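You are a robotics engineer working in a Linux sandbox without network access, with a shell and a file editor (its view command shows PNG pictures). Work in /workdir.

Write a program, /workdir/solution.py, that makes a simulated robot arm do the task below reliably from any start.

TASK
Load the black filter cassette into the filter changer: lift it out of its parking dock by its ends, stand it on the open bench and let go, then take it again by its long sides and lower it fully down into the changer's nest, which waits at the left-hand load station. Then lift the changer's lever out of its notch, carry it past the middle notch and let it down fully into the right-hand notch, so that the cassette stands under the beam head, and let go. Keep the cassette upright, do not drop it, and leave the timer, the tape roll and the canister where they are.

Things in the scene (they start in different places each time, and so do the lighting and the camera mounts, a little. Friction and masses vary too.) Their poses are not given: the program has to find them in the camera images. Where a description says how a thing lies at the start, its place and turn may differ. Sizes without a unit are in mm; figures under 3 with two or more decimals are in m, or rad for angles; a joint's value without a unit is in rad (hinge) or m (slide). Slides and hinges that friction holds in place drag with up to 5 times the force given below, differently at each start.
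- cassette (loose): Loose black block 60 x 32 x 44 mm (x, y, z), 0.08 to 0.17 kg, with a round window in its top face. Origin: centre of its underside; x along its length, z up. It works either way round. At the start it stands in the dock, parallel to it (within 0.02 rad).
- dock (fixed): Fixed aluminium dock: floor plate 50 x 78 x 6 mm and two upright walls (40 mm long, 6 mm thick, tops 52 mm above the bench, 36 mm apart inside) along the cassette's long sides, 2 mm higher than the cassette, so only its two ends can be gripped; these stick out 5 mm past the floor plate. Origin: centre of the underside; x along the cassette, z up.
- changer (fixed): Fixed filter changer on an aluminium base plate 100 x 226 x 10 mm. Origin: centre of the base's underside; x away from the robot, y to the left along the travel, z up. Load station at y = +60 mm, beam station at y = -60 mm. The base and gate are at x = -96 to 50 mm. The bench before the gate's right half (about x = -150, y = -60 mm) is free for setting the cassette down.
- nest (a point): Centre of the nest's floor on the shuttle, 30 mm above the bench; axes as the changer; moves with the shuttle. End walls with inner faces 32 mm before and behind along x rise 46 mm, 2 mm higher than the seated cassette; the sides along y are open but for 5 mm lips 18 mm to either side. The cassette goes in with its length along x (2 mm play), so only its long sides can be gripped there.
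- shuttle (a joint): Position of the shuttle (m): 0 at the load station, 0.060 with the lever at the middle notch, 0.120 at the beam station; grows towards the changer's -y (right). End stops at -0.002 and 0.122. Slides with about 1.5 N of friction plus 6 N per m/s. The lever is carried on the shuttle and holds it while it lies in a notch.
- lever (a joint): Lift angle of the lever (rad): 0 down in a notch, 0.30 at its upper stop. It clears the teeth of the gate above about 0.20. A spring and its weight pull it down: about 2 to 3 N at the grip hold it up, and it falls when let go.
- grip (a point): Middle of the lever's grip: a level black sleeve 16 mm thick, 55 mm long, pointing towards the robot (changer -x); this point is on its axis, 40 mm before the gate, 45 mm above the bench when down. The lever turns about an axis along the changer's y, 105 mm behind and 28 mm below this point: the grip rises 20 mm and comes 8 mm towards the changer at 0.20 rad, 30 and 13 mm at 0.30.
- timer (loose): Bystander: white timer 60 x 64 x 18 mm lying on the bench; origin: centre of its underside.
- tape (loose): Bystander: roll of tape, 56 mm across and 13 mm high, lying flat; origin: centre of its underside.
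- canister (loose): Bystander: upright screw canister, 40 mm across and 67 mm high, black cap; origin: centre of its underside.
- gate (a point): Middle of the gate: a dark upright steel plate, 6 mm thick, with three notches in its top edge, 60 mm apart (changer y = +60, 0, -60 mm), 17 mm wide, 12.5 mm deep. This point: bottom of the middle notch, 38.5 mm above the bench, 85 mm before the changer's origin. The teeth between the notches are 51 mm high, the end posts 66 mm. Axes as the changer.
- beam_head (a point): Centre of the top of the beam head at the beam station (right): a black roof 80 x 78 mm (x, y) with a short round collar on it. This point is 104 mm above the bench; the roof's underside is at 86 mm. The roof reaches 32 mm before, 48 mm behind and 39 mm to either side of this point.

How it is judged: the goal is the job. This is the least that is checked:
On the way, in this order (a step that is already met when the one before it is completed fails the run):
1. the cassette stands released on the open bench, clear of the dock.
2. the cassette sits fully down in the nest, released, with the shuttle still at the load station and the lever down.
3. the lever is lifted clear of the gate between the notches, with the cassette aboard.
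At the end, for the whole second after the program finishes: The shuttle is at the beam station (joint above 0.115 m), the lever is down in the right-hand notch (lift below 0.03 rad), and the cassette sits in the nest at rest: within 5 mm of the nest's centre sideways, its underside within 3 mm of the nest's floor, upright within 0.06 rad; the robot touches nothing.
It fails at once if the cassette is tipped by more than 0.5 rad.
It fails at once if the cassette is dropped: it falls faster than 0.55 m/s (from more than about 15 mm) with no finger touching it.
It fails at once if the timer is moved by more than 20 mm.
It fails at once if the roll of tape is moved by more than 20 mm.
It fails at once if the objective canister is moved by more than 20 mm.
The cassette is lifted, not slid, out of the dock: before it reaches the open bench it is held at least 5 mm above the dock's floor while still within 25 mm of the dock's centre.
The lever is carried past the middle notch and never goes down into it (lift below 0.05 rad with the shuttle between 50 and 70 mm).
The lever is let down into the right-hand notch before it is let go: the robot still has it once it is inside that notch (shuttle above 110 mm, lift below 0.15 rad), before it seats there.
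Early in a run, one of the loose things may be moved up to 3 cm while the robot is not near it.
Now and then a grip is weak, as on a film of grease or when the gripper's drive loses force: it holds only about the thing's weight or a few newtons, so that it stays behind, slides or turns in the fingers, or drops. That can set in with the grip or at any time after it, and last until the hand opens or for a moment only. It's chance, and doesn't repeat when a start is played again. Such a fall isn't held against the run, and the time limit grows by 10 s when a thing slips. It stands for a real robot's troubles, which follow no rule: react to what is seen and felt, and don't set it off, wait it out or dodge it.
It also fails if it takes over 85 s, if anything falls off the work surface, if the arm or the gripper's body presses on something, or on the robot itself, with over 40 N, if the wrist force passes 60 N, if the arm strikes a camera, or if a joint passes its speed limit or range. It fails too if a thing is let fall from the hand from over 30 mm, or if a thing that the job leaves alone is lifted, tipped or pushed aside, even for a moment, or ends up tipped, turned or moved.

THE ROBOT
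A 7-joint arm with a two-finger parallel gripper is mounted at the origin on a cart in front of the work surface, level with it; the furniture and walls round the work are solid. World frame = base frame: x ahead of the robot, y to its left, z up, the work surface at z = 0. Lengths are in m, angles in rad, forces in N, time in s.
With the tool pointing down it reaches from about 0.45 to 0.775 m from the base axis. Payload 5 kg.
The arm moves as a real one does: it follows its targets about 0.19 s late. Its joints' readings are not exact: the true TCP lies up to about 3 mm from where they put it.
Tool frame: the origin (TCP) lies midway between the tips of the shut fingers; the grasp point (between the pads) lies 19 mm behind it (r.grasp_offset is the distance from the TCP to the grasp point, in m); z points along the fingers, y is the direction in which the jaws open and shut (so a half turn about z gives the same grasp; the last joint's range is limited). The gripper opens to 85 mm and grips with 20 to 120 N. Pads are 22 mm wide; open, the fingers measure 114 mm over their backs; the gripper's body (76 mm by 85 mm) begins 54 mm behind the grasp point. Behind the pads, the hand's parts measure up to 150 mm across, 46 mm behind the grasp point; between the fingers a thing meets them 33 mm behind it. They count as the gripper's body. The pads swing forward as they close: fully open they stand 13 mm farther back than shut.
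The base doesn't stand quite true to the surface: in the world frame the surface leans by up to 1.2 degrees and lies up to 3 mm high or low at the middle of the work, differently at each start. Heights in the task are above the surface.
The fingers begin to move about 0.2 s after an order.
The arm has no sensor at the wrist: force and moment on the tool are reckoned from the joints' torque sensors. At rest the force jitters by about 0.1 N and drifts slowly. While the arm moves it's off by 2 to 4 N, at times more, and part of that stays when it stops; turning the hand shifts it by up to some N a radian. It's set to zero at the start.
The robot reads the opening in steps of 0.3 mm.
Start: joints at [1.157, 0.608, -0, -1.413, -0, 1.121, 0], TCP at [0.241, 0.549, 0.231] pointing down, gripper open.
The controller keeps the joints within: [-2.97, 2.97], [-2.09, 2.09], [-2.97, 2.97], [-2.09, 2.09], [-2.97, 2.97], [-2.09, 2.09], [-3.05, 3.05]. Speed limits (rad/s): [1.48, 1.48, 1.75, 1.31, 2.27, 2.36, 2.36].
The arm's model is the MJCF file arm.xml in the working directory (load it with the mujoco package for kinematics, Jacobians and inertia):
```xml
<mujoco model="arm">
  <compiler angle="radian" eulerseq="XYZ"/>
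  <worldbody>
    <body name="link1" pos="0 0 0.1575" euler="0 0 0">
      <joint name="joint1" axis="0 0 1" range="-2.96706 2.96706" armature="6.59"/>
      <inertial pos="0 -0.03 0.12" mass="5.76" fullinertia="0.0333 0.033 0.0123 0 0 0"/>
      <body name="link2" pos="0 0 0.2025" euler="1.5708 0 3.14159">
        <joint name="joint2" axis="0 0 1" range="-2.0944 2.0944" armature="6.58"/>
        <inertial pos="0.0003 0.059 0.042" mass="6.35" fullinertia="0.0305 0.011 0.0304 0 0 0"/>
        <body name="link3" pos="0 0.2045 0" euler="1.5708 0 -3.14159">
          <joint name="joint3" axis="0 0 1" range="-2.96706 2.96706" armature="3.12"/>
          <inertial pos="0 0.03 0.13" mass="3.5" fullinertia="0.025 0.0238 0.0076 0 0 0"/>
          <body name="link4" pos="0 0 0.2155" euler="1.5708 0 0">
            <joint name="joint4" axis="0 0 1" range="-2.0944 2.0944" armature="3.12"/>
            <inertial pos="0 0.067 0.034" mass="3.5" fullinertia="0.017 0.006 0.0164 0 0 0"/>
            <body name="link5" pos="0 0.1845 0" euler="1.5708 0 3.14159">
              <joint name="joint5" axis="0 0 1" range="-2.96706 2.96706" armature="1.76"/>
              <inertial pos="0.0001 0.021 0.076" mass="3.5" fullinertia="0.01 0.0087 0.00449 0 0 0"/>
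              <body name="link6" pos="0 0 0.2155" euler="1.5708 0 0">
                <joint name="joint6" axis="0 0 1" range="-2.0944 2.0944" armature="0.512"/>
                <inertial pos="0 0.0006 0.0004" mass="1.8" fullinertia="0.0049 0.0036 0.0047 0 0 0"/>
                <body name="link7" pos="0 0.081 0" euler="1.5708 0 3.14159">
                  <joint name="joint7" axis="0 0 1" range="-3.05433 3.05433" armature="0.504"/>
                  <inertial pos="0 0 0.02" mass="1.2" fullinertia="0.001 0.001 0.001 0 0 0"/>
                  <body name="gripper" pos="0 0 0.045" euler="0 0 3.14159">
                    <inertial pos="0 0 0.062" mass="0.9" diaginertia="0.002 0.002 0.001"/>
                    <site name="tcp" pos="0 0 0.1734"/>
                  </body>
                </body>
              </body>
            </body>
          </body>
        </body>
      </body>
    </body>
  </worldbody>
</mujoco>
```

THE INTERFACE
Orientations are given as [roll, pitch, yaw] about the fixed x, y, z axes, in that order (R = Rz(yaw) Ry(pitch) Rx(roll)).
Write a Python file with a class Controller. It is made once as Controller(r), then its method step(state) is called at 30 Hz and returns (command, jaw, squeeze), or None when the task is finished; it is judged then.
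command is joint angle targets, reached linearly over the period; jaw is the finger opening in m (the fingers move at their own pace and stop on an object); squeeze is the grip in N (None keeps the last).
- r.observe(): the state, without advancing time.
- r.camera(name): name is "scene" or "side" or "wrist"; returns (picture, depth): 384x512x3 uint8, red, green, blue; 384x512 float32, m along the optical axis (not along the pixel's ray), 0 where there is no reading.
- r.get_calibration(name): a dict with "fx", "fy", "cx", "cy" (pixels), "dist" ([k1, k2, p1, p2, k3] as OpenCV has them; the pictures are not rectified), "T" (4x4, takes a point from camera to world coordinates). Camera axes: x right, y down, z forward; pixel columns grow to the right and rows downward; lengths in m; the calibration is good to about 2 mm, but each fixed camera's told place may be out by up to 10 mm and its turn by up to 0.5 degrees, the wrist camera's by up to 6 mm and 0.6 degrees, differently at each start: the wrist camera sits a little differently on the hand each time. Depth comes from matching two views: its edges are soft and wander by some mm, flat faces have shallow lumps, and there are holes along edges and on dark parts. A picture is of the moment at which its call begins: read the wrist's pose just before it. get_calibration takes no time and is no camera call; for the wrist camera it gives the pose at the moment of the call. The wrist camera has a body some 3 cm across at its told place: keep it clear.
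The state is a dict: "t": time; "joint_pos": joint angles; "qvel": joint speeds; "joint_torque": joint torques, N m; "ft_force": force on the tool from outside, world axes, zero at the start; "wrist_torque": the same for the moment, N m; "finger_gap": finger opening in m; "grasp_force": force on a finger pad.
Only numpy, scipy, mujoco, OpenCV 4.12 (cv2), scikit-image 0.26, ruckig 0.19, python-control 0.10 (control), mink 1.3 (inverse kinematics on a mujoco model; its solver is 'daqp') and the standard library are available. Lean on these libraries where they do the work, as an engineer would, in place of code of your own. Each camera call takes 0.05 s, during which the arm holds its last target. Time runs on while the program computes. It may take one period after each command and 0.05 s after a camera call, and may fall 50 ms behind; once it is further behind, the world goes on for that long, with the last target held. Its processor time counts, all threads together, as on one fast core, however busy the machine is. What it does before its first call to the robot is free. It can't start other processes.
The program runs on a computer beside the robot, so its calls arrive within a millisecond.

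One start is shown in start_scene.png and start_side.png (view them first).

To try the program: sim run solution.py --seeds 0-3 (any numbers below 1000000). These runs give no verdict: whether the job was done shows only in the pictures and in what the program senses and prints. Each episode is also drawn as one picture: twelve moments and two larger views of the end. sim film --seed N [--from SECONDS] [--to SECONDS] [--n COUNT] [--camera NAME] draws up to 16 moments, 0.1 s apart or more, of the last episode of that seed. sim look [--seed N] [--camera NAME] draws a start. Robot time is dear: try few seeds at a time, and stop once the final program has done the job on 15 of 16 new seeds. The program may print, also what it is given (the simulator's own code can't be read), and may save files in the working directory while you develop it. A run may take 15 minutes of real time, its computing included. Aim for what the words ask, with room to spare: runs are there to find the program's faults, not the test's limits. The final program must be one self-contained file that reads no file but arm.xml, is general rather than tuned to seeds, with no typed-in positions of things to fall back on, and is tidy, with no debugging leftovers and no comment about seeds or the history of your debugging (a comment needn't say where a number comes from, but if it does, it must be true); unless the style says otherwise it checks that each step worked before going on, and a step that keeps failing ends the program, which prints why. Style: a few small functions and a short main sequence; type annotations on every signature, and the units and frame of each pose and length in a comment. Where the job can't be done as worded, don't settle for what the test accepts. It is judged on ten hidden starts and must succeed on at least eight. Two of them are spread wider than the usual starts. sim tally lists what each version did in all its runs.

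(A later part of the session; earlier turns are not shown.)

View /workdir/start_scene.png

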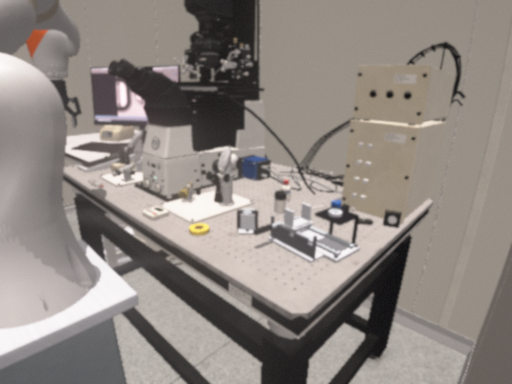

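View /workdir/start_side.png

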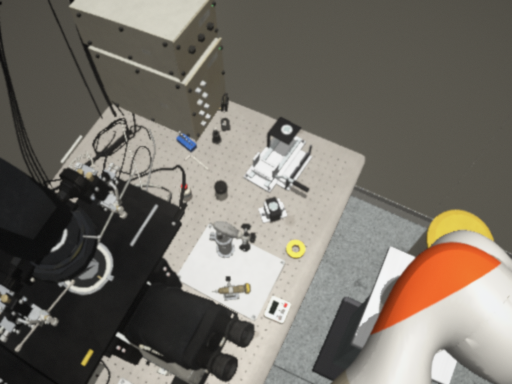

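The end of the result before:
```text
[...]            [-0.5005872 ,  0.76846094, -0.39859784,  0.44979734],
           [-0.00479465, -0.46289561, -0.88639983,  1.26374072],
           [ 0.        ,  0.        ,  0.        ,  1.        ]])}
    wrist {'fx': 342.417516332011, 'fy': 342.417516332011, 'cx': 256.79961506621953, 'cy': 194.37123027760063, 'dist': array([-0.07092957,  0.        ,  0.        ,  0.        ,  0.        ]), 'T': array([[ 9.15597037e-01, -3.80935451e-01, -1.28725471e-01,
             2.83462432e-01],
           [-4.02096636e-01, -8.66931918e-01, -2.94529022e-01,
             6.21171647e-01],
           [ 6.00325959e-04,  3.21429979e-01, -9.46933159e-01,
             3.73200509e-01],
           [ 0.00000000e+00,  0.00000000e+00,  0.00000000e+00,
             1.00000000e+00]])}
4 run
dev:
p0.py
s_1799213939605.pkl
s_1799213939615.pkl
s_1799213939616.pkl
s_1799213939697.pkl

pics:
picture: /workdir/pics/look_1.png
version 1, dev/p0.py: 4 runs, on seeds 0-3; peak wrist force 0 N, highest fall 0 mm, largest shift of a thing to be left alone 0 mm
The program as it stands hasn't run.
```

```bash
cd /workdir; cat > dev/u.py <<'E'
import numpy as np, cv2, pickle, glob
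def cloud(c,dep):
    K=np.array([[c['fx'],0,c['cx']],[0,c['fy'],c['cy']],[0,0,1]])
    v,u=np.mgrid[:384,:512]
    n=cv2.undistortPoints(np.stack([u,v],-1).reshape(-1,1,2).astype(np.float32),K,c['dist']).reshape(384,512,2)
    P=np.concatenate([n,np.ones((384,512,1))],-1)*dep[...,None]
    return P@c['T'][:3,:3].T+c['T'][:3,3]
def ortho(P,rgb,ok,x0,x1,y0,y1,res,zmax):
    p=P[ok];col=rgb[ok];o=np.argsort(p[:,2]);p=p[o];col=col[o]
    H=int((x1-x0)/res);W=int((y1-y0)/res)
    i=((x1-p[:,0])/res).astype(int);j=((y1-p[:,1])/res).astype(int)
    m=(i>=0)&(i<H)&(j>=0)&(j<W)
    im=np.zeros((H,W,3),np.uint8);im[:]=(60,0,60);z=im.copy()
    im[i[m],j[m]]=col[m][:,::-1]
    z[i[m],j[m]]=cv2.applyColorMap(np.clip((p[m,2]+.01)/(zmax+.01)*255,0,255).astype(np.uint8)[:,None],cv2.COLORMAP_TURBO)[:,0]
    return im,z
E
cat > dev/v0.py <<'E'
from u import *
fs=sorted(glob.glob('dev/s_*.pkl'))
rows=[];rows2=[]
for f in fs:
    d=pickle.load(open(f,'rb'))
    c,rgb,dep=d['side'];P=cloud(c,dep)
    a,b=ortho(P,rgb,dep>0,.3,.85,-.5,.1,.004,.12)
    rows.append(cv2.resize(np.vstack([a,b]),None,fx=3,fy=3,interpolation=0))
cv2.imwrite('dev/a.png',np.hstack(rows))
d=pickle.load(open(fs[0],'rb'))
P=np.concatenate([cloud(d[n][0],d[n][2]) for n in d]);rgb=np.concatenate([d[n][1] for n in d]);ok=np.concatenate([d[n][2]>0 for n in d])
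a,b=ortho(P,rgb,ok&(P[...,2]<1.0),-.2,1.2,-.7,.9,.004,.8)
cv2.imwrite('dev/b.png',cv2.resize(np.hstack([a,b]),None,fx=2,fy=2,interpolation=0))
E
python dev/v0.py
```

View /workdir/dev/a.png

View /workdir/dev/b.png

View /workdir/pics/look_1.png

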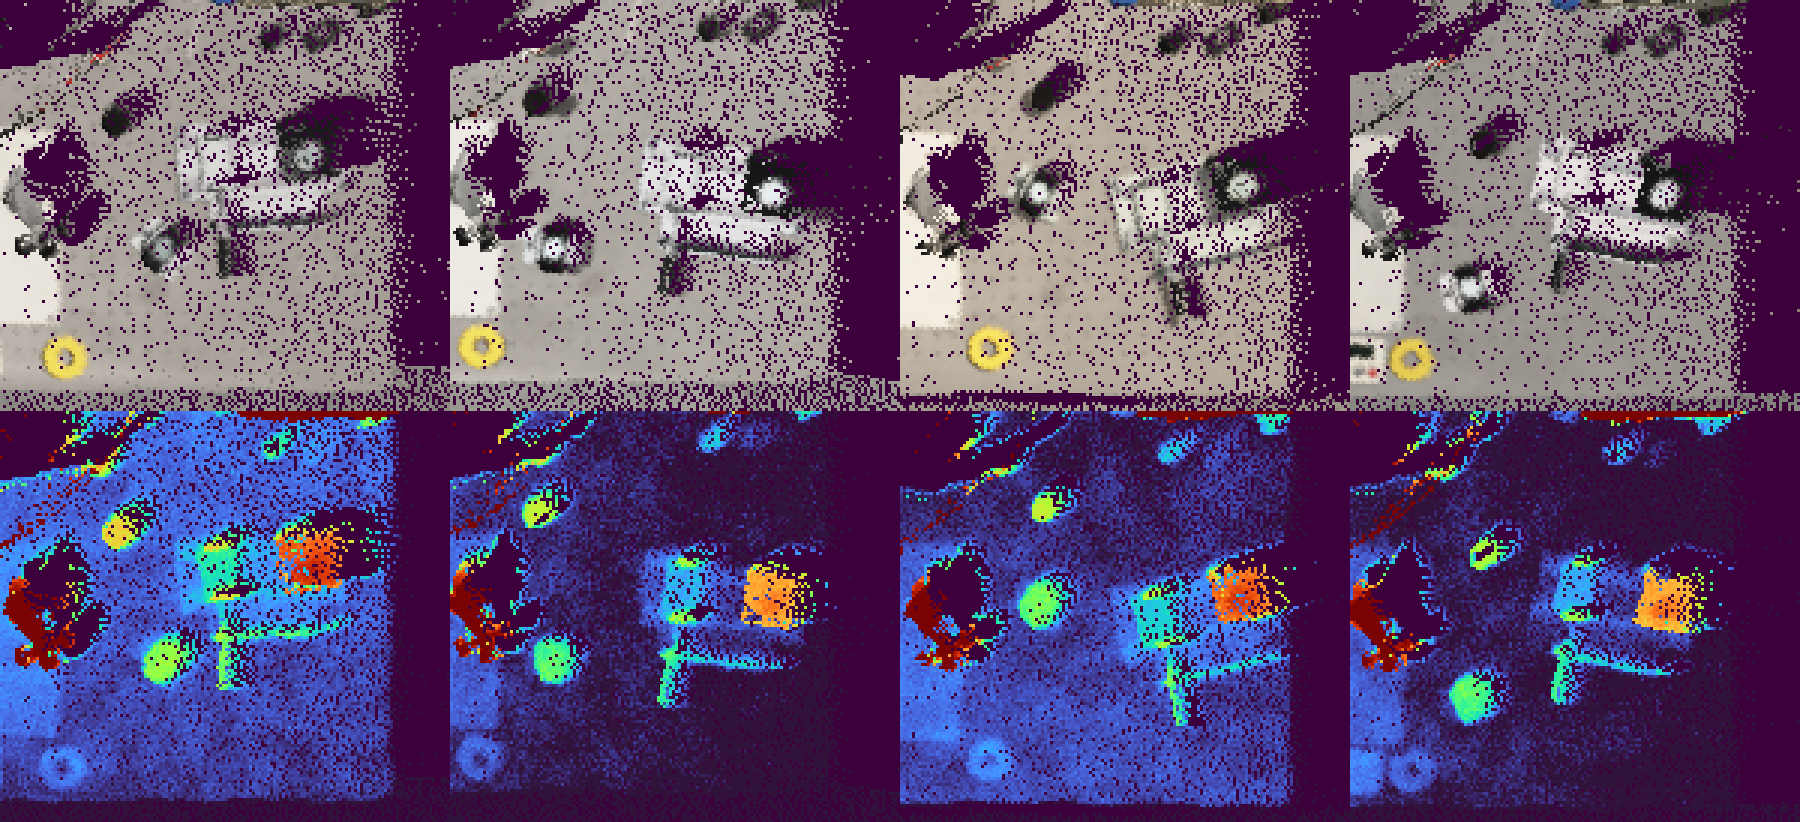

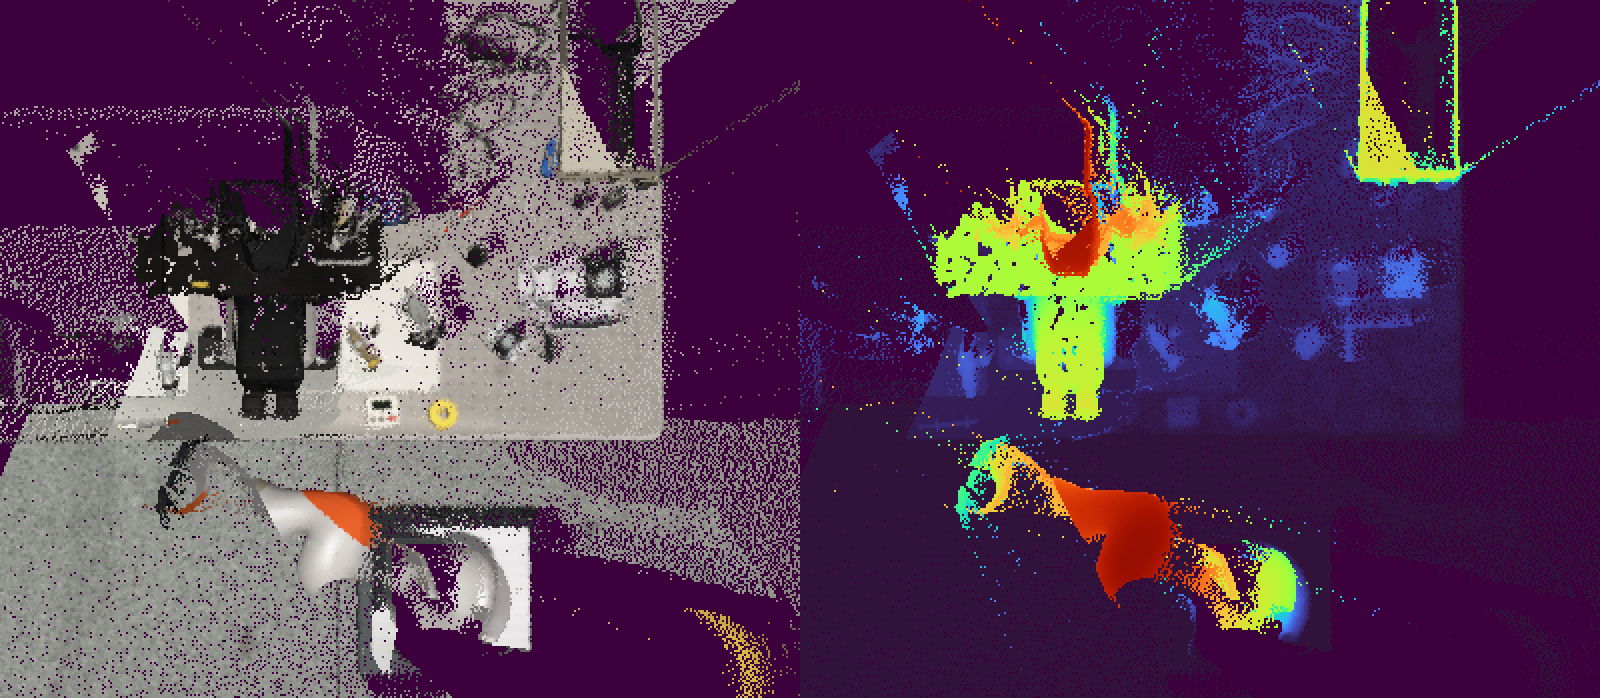

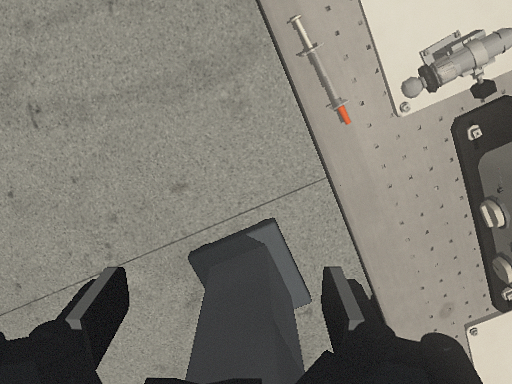

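```bash
cd /workdir; cat > dev/p1.py <<'E'
import numpy as np, pickle, time, mujoco, mink, ruckig
from scipy.spatial.transform import Rotation as Rot
DT=1/30
M=mujoco.MjModel.from_xml_path("arm.xml")
class Controller:
    def __init__(s,r):
        s.r=r; s.cfg=mink.Configuration(M); s.task=mink.FrameTask("tcp","site",1,1); s.post=mink.PostureTask(M,[0,0,.3,0,0,0,0]); s.post.set_target(np.zeros(7))
        s.st=r.observe(); s.q=s.st['joint_pos'].copy(); s.jaw=.085; s.g=s.main(); s.d=[]; s.log=[]
    def fk(s,q):
        s.cfg.update(q); return s.cfg.get_transform_frame_to_world("tcp","site").as_matrix()
    def ik(s,p,yaw,q):
        T=np.eye(4);T[:3,:3]=Rot.from_euler('xyz',[np.pi,0,yaw]).as_matrix();T[:3,3]=p
        s.cfg.update(q); s.task.set_target(mink.SE3.from_matrix(T))
        for i in range(30):
            s.cfg.integrate_inplace(mink.solve_ik(s.cfg,[s.task,s.post],1,'daqp',1e-3),1)
        return s.cfg.q.copy()
    def mj(s,q):
        i=ruckig.InputParameter(7); i.current_position=s.q;i.target_position=q
        i.max_velocity=np.array([1.48,1.48,1.75,1.31,2.27,2.36,2.36])*.75;i.max_acceleration=[3]*7;i.max_jerk=[15]*7;i.synchronization=ruckig.Synchronization.Phase
        t=ruckig.Trajectory(7);ruckig.Ruckig(7).calculate(i,t)
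        for k in np.arange(DT,t.duration+DT,DT):
            s.q=np.array(t.at_time(min(k,t.duration))[0]); yield
    def snap(s):
        for i in range(18): yield
        st=s.r.observe();c=s.r.get_calibration('wrist'); s.d.append((c,)+tuple(s.r.camera('wrist'))+(s.fk(st['joint_pos']),st))
    def main(s):
        print(s.fk(s.q))
        c=s.r.get_calibration('side'); side=(c,)+tuple(s.r.camera('side'))
        yield from s.mj(np.array([1.157,-.25,0,-2.0,0,1.39,0]))
        yield from s.mj(np.array([-.4,-.25,0,-2.0,0,1.39,0]))
        y0=Rot.from_matrix(s.fk(s.q)[:3,:3]).as_euler('xyz')[2]+.4; print(y0)
        for p,y in [((.52,-.22,.28),0),((.56,-.27,.16),0),((.58,-.24,.13),0),((.58,-.27,.16),-1.57),((.58,-.27,.16),1.57),((.52,-.13,.16),-1),((.52,-.13,.12),0),((.5,-.26,.12),0)]:
            yield from s.mj(s.ik(p,y0+y,s.q)); yield from s.snap()
        s.jaw=.032
        for i in range(20): yield
        yield from s.snap()
        s.jaw=.0
        for i in range(20): yield
        yield from s.snap()
        pickle.dump((side,s.d,s.log),open(f"dev/w_{int(side[0]['T'][0,3]*1e4)}.pkl","wb"))
    def step(s,st):
        s.st=st; s.log.append((st,s.q.copy()))
        try: next(s.g)
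        except StopIteration: return None
        return s.q,s.jaw,40
E
sim run dev/p1.py --seeds 0-2; ls dev pics
cat > dev/v1.py <<'E'
from u import *
import sys
side,D,log=pickle.load(open(sys.argv[1],'rb'))
ims=[d[1][...,::-1] for d in D]
zs=[]
for d in D:
    P=cloud(d[0],d[2]); z=cv2.applyColorMap(np.clip((P[...,2]+.01)/.13*255,0,255).astype(np.uint8),cv2.COLORMAP_TURBO); z[d[2]==0]=0; zs.append(z)
cv2.imwrite('dev/a.png',np.vstack([np.hstack(ims[i:i+3]) for i in (0,3,6)]))
cv2.imwrite('dev/b.png',np.vstack([np.hstack(zs[i:i+3]) for i in (0,3,6)]))
E
python dev/v1.py dev/w_2774.pkl
```

View /workdir/dev/a.png

View /workdir/dev/b.png

```text
seed 0: ran (23.92 s)
  peaks (forces smoothed over 0.04 s; joint_speed as a share of its limit): {'wrist_N': 2.45, 'joint_speed': 0.75}
  printed:
    [[ 4.02120624e-01  9.15586699e-01  6.46011606e-06  2.41247042e-01]
     [ 9.15586694e-01 -4.02120623e-01  9.80040309e-05  5.49380903e-01]
     [ 9.23289331e-05 -3.34946458e-05 -9.99999995e-01  2.31332984e-01]
     [ 0.00000000e+00  0.00000000e+00  0.00000000e+00  1.00000000e+00]]
    9.038713492670603e-06
seed 1: ran (23.92 s)
  peaks (forces smoothed over 0.04 s; joint_speed as a share of its limit): {'wrist_N': 2.45, 'joint_speed': 0.75}
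  printed:
    [[ 4.02065805e-01  9.15610773e-01 -4.03157954e-05  2.41231209e-01]
     [ 9.15610771e-01 -4.02065807e-01 -5.58934243e-05  5.49334945e-01]
     [-6.73862242e-05 -1.44407419e-05 -9.99999998e-01  2.31301116e-01]
     [ 0.00000000e+00  0.00000000e+00  0.00000000e+00  1.00000000e+00]]
    9.038713492226513e-06
seed 2: ran (23.92 s)
  peaks (forces smoothed over 0.04 s; joint_speed as a share of its limit): {'wrist_N': 2.47, 'joint_speed': 0.75}
  printed:
    [[ 4.02012173e-01  9.15634322e-01 -1.96108931e-05  2.41205817e-01]
     [ 9.15634320e-01 -4.02012173e-01 -6.24990088e-05  5.49353085e-01]
     [-6.51100554e-05  7.16895556e-06 -9.99999998e-01  2.31311822e-01]
     [ 0.00000000e+00  0.00000000e+00  0.00000000e+00  1.00000000e+00]]
    9.038713492670603e-06
seed 0 drawn, picture: /workdir/pics/film_7_0.png
seed 1 drawn, picture: /workdir/pics/film_7_1.png
seed 2 drawn, picture: /workdir/pics/film_7_2.png
3 run
dev:
a.png
b.png
p0.py
p1.py
s_1799213939605.pkl
s_1799213939615.pkl
s_1799213939616.pkl
s_1799213939697.pkl
u.py
v0.py
w_2774.pkl
w_2964.pkl
w_3159.pkl

pics:
film_7_0.png
film_7_1.png
film_7_2.png
look_1.png
```

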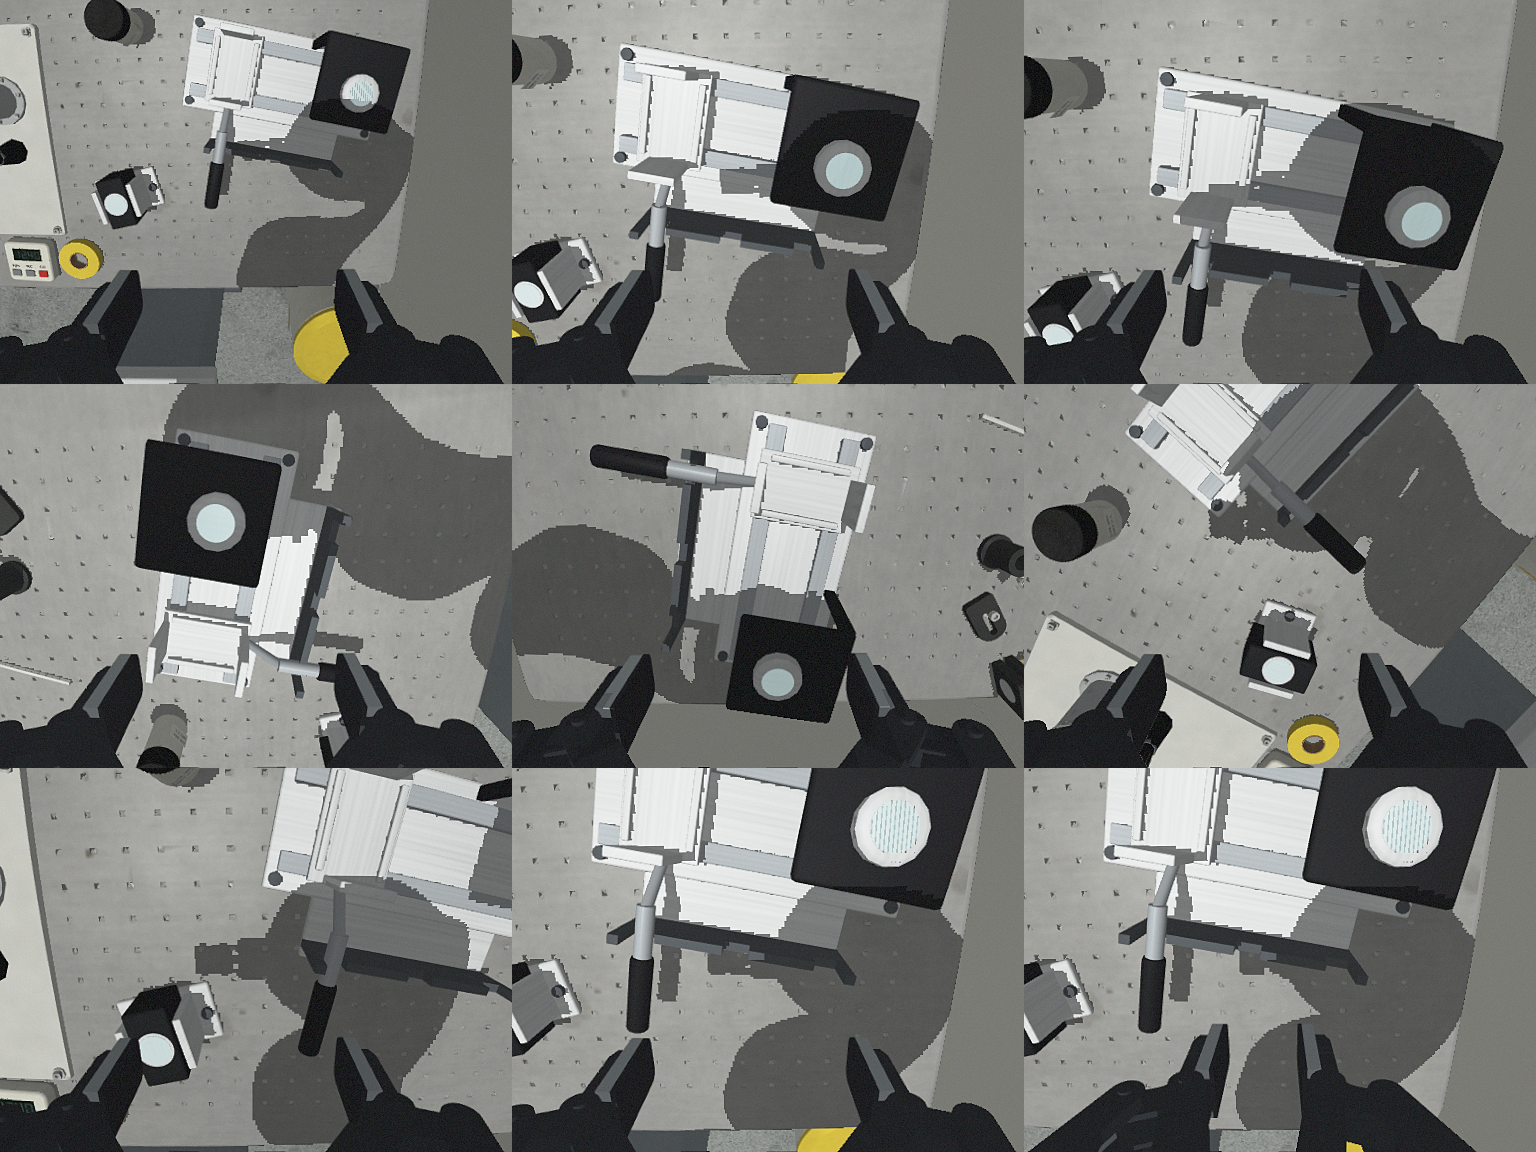

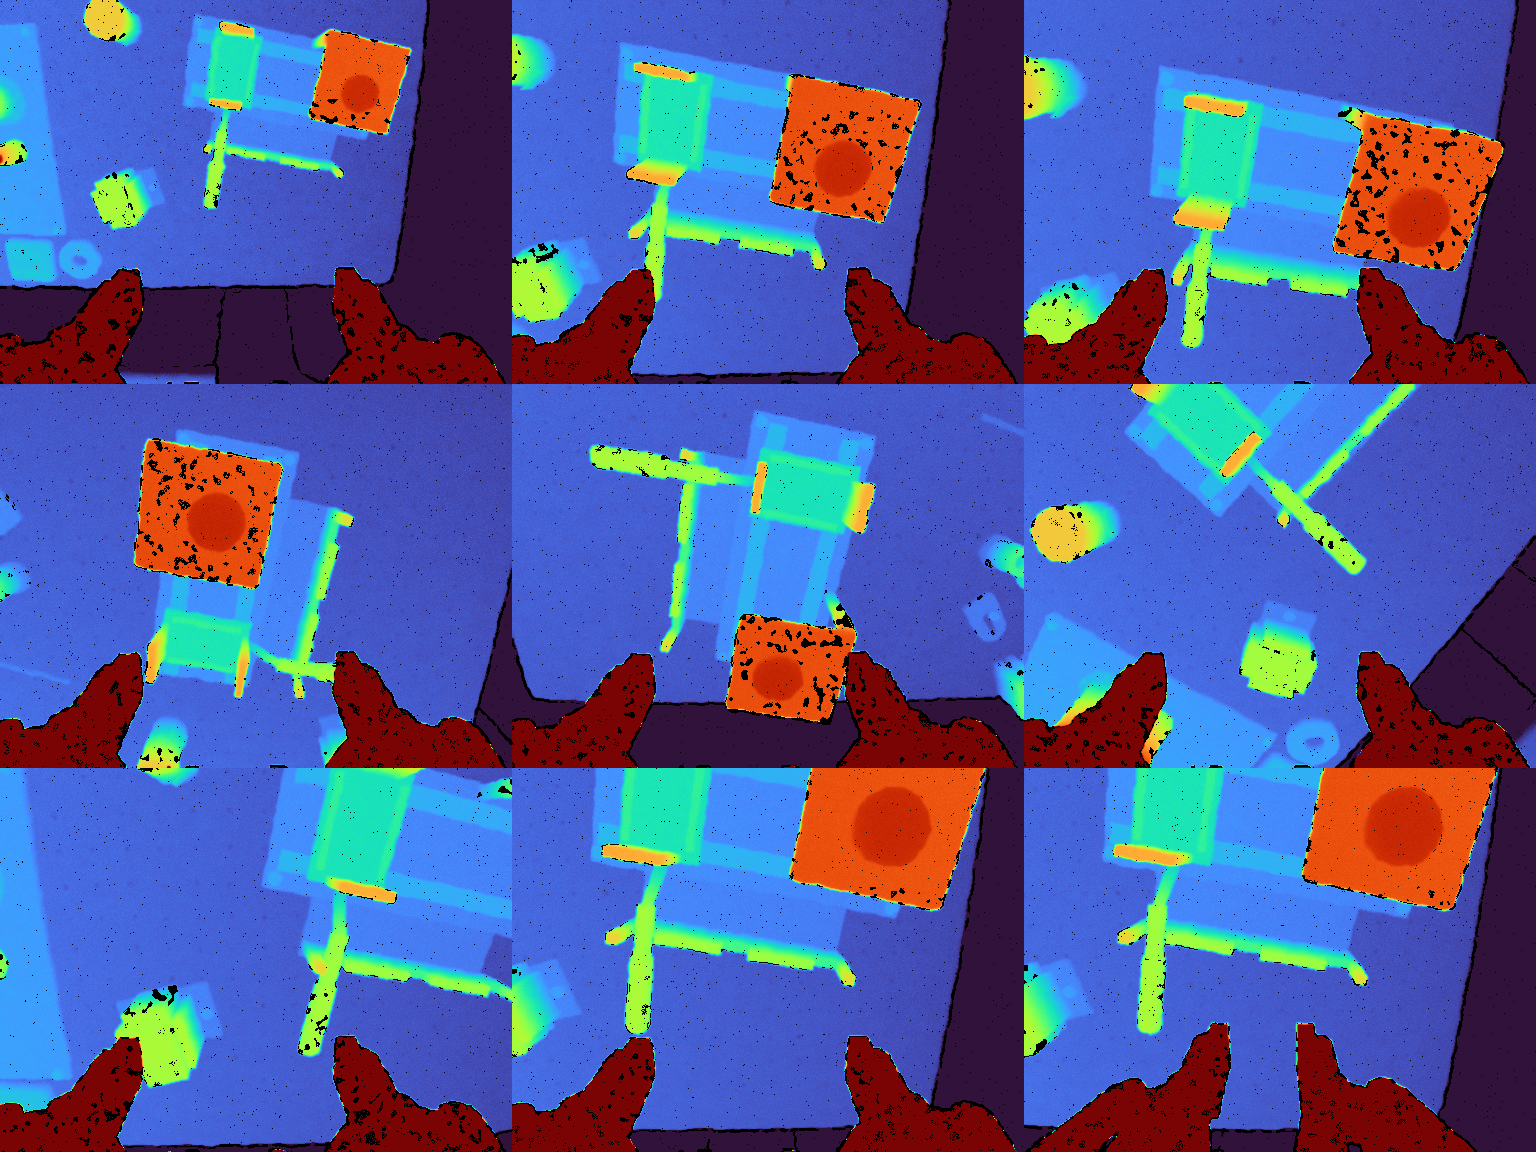

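```bash
cd /workdir; cat > dev/v2.py <<'E'
from u import *
import sys
np.set_printoptions(precision=4,suppress=True,linewidth=160)
def plane(P,ok):
    p=P[ok&(np.abs(P[...,2])<.02)][::7]
    A=np.c_[p[:,0]-.55,p[:,1]+.25,np.ones(len(p))]; c=np.array([0,0,np.median(p[:,2])])
    for t in (.008,.004,.002,.002,.0015):
        m=np.abs(A@c-p[:,2])<t; c=np.linalg.lstsq(A[m],p[m,2],rcond=None)[0]
    return c,np.std((A@c-p[:,2])[m])
for f in sorted(glob.glob('dev/w_*.pkl')):
    side,D,log=pickle.load(open(f,'rb'))
    print(f); print(np.linalg.inv(D[0][3])@D[0][0]['T'])
    for d in D:
        P=cloud(d[0],d[2]); c,s=plane(P,d[2]>0); h=P[...,2]-(P[...,0]-.55)*c[0]-(P[...,1]+.25)*c[1]-c[2]
        m=(h>.1)&(h<.108)&(d[2]>0)&(d[2]>.17); m2=(h>.09)&(h<.1)&(d[2]>0)&(d[2]>.17)
        print(c,round(s,5),'collar',P[m].mean(0) if m.sum()>100 else '',np.median(h[m]) if m.sum()>100 else '',np.median(h[m2]) if m2.sum()>100 else '',d[4]['ft_force'],d[4]['finger_gap'])
    t=np.array([l[0]['t'] for l in log]); q=np.array([l[0]['joint_pos'] for l in log]); qc=np.array([l[1] for l in log])
    if '2774' in f:
        for i in range(40,130,3): print(round(t[i],2),qc[i,0],q[i,0],log[i][0]['ft_force'])
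        for i in range(len(log)-45,len(log)):print(round(t[i],2),log[i][0]['finger_gap'],log[i][0]['grasp_force'],end='|')
        i0=[i for i in range(1,len(log)) if np.all(qc[i]==qc[i-1]) and np.any(qc[i-1]!=qc[i-2])][3]
        for i in range(i0,i0+17): print((q[i]-qc[i])*1000)
side,D,log=pickle.load(open('dev/w_2774.pkl','rb'))
o=[]
for k in (1,4):
    d=D[k];P=cloud(d[0],d[2]);o.append(np.hstack(ortho(P,d[1],(d[2]>.17),.45,.72,-.44,-.14,.001,.11)))
cv2.imwrite('dev/a.png',cv2.resize(np.vstack(o),None,fx=2.5,fy=2.5,interpolation=0))
cv2.imwrite('dev/b.png',np.hstack([cv2.resize(D[5][1][190:340,190:340,::-1],None,fx=5,fy=5),cv2.resize(D[8][1][234:384,160:320,::-1],None,fx=5,fy=5)]))
E
python dev/v2.py
```

View /workdir/dev/a.png

View /workdir/dev/b.png

View /workdir/pics/film_7_2.png

```text
dev/w_2774.pkl
[[ 0.     -0.9469 -0.3215  0.0827]
 [ 1.     -0.0002  0.0005  0.0098]
 [-0.0006 -0.3215  0.9469 -0.1419]
 [ 0.      0.      0.      1.    ]]
[-0.002   0.0169  0.0023] 0.00071 collar [ 0.5899 -0.3208  0.1052] 0.10436601933846659 0.09437196311850289 [ 3.4811 -5.11    0.1891] 0.08487
[-0.0017  0.0175  0.0032] 0.00065 collar [ 0.5921 -0.3234  0.1061] 0.10449273702279847 0.09437030031790647 [ 4.8939 -4.0935  1.0525] 0.08487
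[-0.0019  0.0174  0.0031] 0.00065 collar [ 0.593  -0.3228  0.106 ] 0.1044539674038015 0.09437218753865338 [ 5.858  -4.9503  0.0131] 0.08487
[0.009  0.0121 0.0028] 0.00065 collar [ 0.5935 -0.3201  0.1066] 0.10447619206169682 0.0943425652152567 [ -0.1371 -13.6485  -0.4137] 0.08487
[-0.0071  0.0064  0.0033] 0.00065 collar [ 0.5956 -0.3249  0.1066] 0.10439846353537206 0.0943199393298966 [-3.1603  0.4712 -0.8887] 0.08487
[0.0066 0.0161 0.0024] 0.00066 collar    [  3.4785 -11.9694  -0.1626] 0.08487
[-0.0011  0.0174  0.0022] 0.00063 collar    [ 5.8035 -5.3805  1.1432] 0.08487
[-0.002   0.0176  0.003 ] 0.00063 collar    [ 5.7654 -2.9479  0.3537] 0.08487
[-0.0019  0.0175  0.003 ] 0.00064 collar    [ 5.8676 -2.944   0.4609] 0.032084999999999995
[-0.0019  0.0175  0.003 ] 0.00063 collar    [ 5.9953 -2.8686  0.5393] 0.0
1.38 1.1569999999292184 1.1569633182859862 [-0.1925  0.8495 -1.5635]
1.48 1.1562592592592593 1.1570097906865426 [-0.6236  0.2046 -0.849 ]
1.58 1.1454259259259258 1.156496504903172 [-0.3029  1.441  -0.4387]
1.68 1.1103333333333334 1.1508963594026786 [-1.4665  2.1699 -0.7586]
1.78 1.0453333333333334 1.1309084883729472 [-2.7765  1.66    0.3213]
1.88 0.9525915740740741 1.0879901620501857 [-2.4183  1.5898 -0.9546]
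1.98 0.8443499074074075 1.0190571861597317 [-0.9838  1.7208 -1.1857]
2.08 0.7333500000000003 0.9287171971218644 [-0.1681  1.6264 -0.7008]
2.18 0.6223500000000003 0.8261500524049147 [1.0663 0.9577 0.1202]
2.28 0.5113500000000002 0.7182988093724602 [ 2.9754  2.352  -0.7283]
2.38 0.4003500000000002 0.6084489487854257 [ 2.718   0.9102 -1.0847]
2.48 0.2893500000000002 0.4979090268597853 [ 3.7202 -1.0246 -1.8056]
2.58 0.17835000000000023 0.38707355770076074 [ 5.1271 -0.2168 -0.7989]
2.68 0.06735000000000013 0.27608166815813967 [ 4.3951 -2.8242 -1.1712]
2.78 -0.043649999999999745 0.16514910550185033 [ 5.517  -2.4011 -1.2531]
2.88 -0.15399574640381786 0.054111003162685994 [ 6.2718 -3.2062 -0.3678]
2.98 -0.254629907592033 -0.056373556617706 [ 5.2725 -4.4439 -0.7461]
3.08 -0.33132372778183583 -0.16207297628950315 [ 5.8345 -5.6669 -0.7093]
3.18 -0.3781345385926467 -0.253626731004731 [ 5.3982 -7.7345 -0.4812]
3.28 -0.3970194222107425 -0.32228930385673155 [ 5.0649 -7.227  -0.7435]
3.38 -0.39999945021171646 -0.3650955170329835 [ 5.8361 -7.2456 -0.1073]
3.48 -0.4000002421649018 -0.3862584898746567 [ 4.6572 -6.4019  0.1761]
3.58 -0.40000378382659124 -0.39483866058047784 [ 4.797  -6.2722 -0.6823]
3.68 -0.400015256388816 -0.39812732116987976 [ 3.593  -5.8823 -0.7486]
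3.78 -0.40003650635895266 -0.3993195003019246 [ 2.4095 -6.5547 -0.0424]
3.88 -0.40006682573764 -0.3997802394714849 [ 3.038  -6.5607  0.0941]
3.98 -0.4001022123866278 -0.39991492906821025 [ 1.9917 -5.331   1.4062]
4.08 -0.4001385005190457 -0.40008346228814806 [ 3.824 -6.243  0.706]
4.18 -0.4001737958245241 -0.4000986937099697 [ 3.5939 -5.8987  0.5564]
4.28 -0.4002038580763307 -0.40020938552451707 [ 4.6769 -5.9196  0.243 ]
21.05 0.032084999999999995 0.0|21.08 0.032084999999999995 0.0|21.12 0.032084999999999995 0.0|21.15 0.032084999999999995 0.0|21.18 0.032084999999999995 0.0|21.22 0.032084999999999995 0.0|21.25 0.032084999999999995 0.0|21.33 0.032084999999999995 0.0|21.37 0.032084999999999995 0.0|21.4 0.032084999999999995 0.0|21.43 0.032084999999999995 0.0|21.47 0.032084999999999995 0.0|21.5 0.032084999999999995 0.0|21.53 0.02829 0.0|21.57 0.023805 0.0|21.6 0.01863 0.0|21.63 0.0138 0.0|21.67 0.008624999999999999 0.0|21.7 0.0037949999999999998 0.0|21.73 0.000345 0.0|21.77 0.0 0.0|21.8 0.0 0.0|21.83 0.0 0.0|21.87 0.0 0.0|21.9 0.0 0.0|21.93 0.0 0.0|21.97 0.0 0.0|22.0 0.0 0.0|22.03 0.0 0.0|22.07 0.0 0.0|22.1 0.0 0.0|22.13 0.0 0.0|22.17 0.0 0.0|22.2 0.0 0.0|22.23 0.0 0.0|22.27 0.0 0.0|22.3 0.0 0.0|22.33 0.0 0.0|22.37 0.0 0.0|22.4 0.0 0.0|22.43 0.0 0.0|22.47 0.0 0.0|22.5 0.0 0.0|22.53 0.0 0.0|22.57 0.0 0.0|[  0.6076   0.1863  -0.0047  -0.8707  -0.0087  -1.0895 -22.3936]
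[  0.4339   0.1333  -0.0043  -0.5974   0.0011  -0.8139 -16.4623]
[  0.2649   0.0923  -0.0076  -0.4214   0.0099  -0.603  -11.9856]
[ 0.1913  0.1203 -0.0268 -0.3312  0.0159 -0.3854 -8.6777]
[ 0.1921  0.0028 -0.0112 -0.2078  0.001  -0.2777 -6.2363]
[ 0.0867 -0.0342 -0.0345 -0.1564  0.0386 -0.2513 -4.518 ]
[ 0.036   0.0399 -0.0051 -0.0828 -0.0281 -0.1789 -3.1655]
[ 0.0491  0.0034  0.0403 -0.0779  0.022  -0.0724 -2.284 ]
[ 0.0888  0.0026  0.0337 -0.0252 -0.0332 -0.0542 -1.6519]
[-0.001   0.0137  0.0042 -0.0055  0.0384 -0.0754 -1.1318]
[ 0.0624  0.0058 -0.0293 -0.0273  0.0505 -0.0711 -0.8729]
[ 0.0235  0.053   0.0151 -0.0262 -0.0335 -0.06   -0.5707]
[ 0.0323  0.0052  0.0305  0.0094  0.0117 -0.0737 -0.3941]
[-0.0282  0.0063  0.0305 -0.0164 -0.0107 -0.0038 -0.3151]
[ 0.0653 -0.0264 -0.0272  0.0252 -0.0047  0.0261 -0.194 ]
[ 0.0099  0.0334  0.0045  0.0099  0.0688  0.0026 -0.1655]
[ 0.0271 -0.0179 -0.0355 -0.0328 -0.0571  0.0118 -0.0872]
dev/w_2964.pkl
[[-0.     -0.9469 -0.3214  0.0827]
 [ 1.     -0.0002  0.0006  0.0098]
 [-0.0006 -0.3214  0.9469 -0.1419]
 [ 0.      0.      0.      1.    ]]
[ 0.0044  0.0064 -0.0024] 0.00072 collar [ 0.5719 -0.333   0.1011] 0.10411031264599312 0.09408794811127145 [-2.1118 -1.084   0.7834] 0.08487
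[ 0.0043  0.0067 -0.0026] 0.00066 collar [ 0.5736 -0.3393  0.1008] 0.10420316221403347 0.0941000510904996 [-2.4537 -1.4231  0.5539] 0.08487
[ 0.0043  0.0068 -0.0024] 0.00065 collar [ 0.5747 -0.3375  0.101 ] 0.1041514544080369 0.09408969365934615 [-2.5588 -2.6118 -0.0086] 0.08487
[-0.0005  0.0128 -0.0024] 0.00066 collar [ 0.5772 -0.3348  0.1005] 0.10420514441193812 0.09407673846781296 [-3.2368  1.1908 -1.5201] 0.08487
[ 0.0103  0.0114 -0.0027] 0.00066 collar [ 0.5778 -0.3412  0.1004] 0.10414251253800554 0.09408611636451102 [ 0.0684  0.4847 -1.0013] 0.08487
[ 0.0006  0.0098 -0.0024] 0.00066 collar    [-2.059  -1.5529  0.7411] 0.08487
[ 0.0048  0.0069 -0.0018] 0.00063 collar    [-1.1366 -0.805   2.2648] 0.08487
[ 0.0045  0.0067 -0.0027] 0.00063 collar   0.0939249086632816 [-1.5327 -0.3013 -0.2999] 0.08487
[ 0.0044  0.0066 -0.0027] 0.00062 collar   0.09391007019450709 [-1.571  -0.2006 -0.5946] 0.032084999999999995
[ 0.0043  0.0066 -0.0027] 0.00063 collar   0.09388707198825515 [-1.5628 -0.2836 -0.6069] 0.0
dev/w_3159.pkl
[[-0.     -0.9469 -0.3214  0.0827]
 [ 1.     -0.0002  0.0006  0.0098]
 [-0.0006 -0.3214  0.9469 -0.1419]
 [ 0.      0.      0.      1.    ]]
[-0.0185 -0.0013  0.001 ] 0.00071 collar [ 0.6019 -0.3453  0.1043] 0.10435914714268009 0.09432842097377131 [-5.499   0.6609  1.5595] 0.08487
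[-0.0186 -0.001   0.0016] 0.00065 collar [ 0.6023 -0.3451  0.1049] 0.10446691757272955 0.09434968548701611 [-4.7624  1.1011  1.1105] 0.08487
[-0.0184 -0.0008  0.0017] 0.00065 collar [ 0.6034 -0.3445  0.1049] 0.10442441758498192 0.09433388905564259 [-4.8335 -0.577   1.2974] 0.08487
[-0.0131  0.0003  0.0016] 0.00065 collar [ 0.6088 -0.3489  0.1051] 0.10446849105467793 0.09432326869494236 [-7.2603  7.2172 -0.7506] 0.08487
[-0.0174 -0.0065  0.0015] 0.00066 collar [ 0.6003 -0.3517  0.1054] 0.10436453979131738 0.09429775554643652 [ 1.9258  2.5642 -0.5294] 0.08487
[-0.0149  0.0011  0.0012] 0.00065 collar    [-7.3835  2.3206  0.6257] 0.08487
[-0.018  -0.0007  0.0014] 0.00063 collar    [-5.0146 -0.6062  1.6196] 0.08487
[-0.0185 -0.0008  0.0014] 0.00063 collar    [-5.1935  0.7367 -0.3216] 0.08487
[-0.0186 -0.0007  0.0014] 0.00063 collar    [-5.0554  0.6241 -0.4   ] 0.032084999999999995
[-0.0187 -0.0009  0.0014] 0.00063 collar    [-5.2178  0.6541 -0.282 ] 0.0
```

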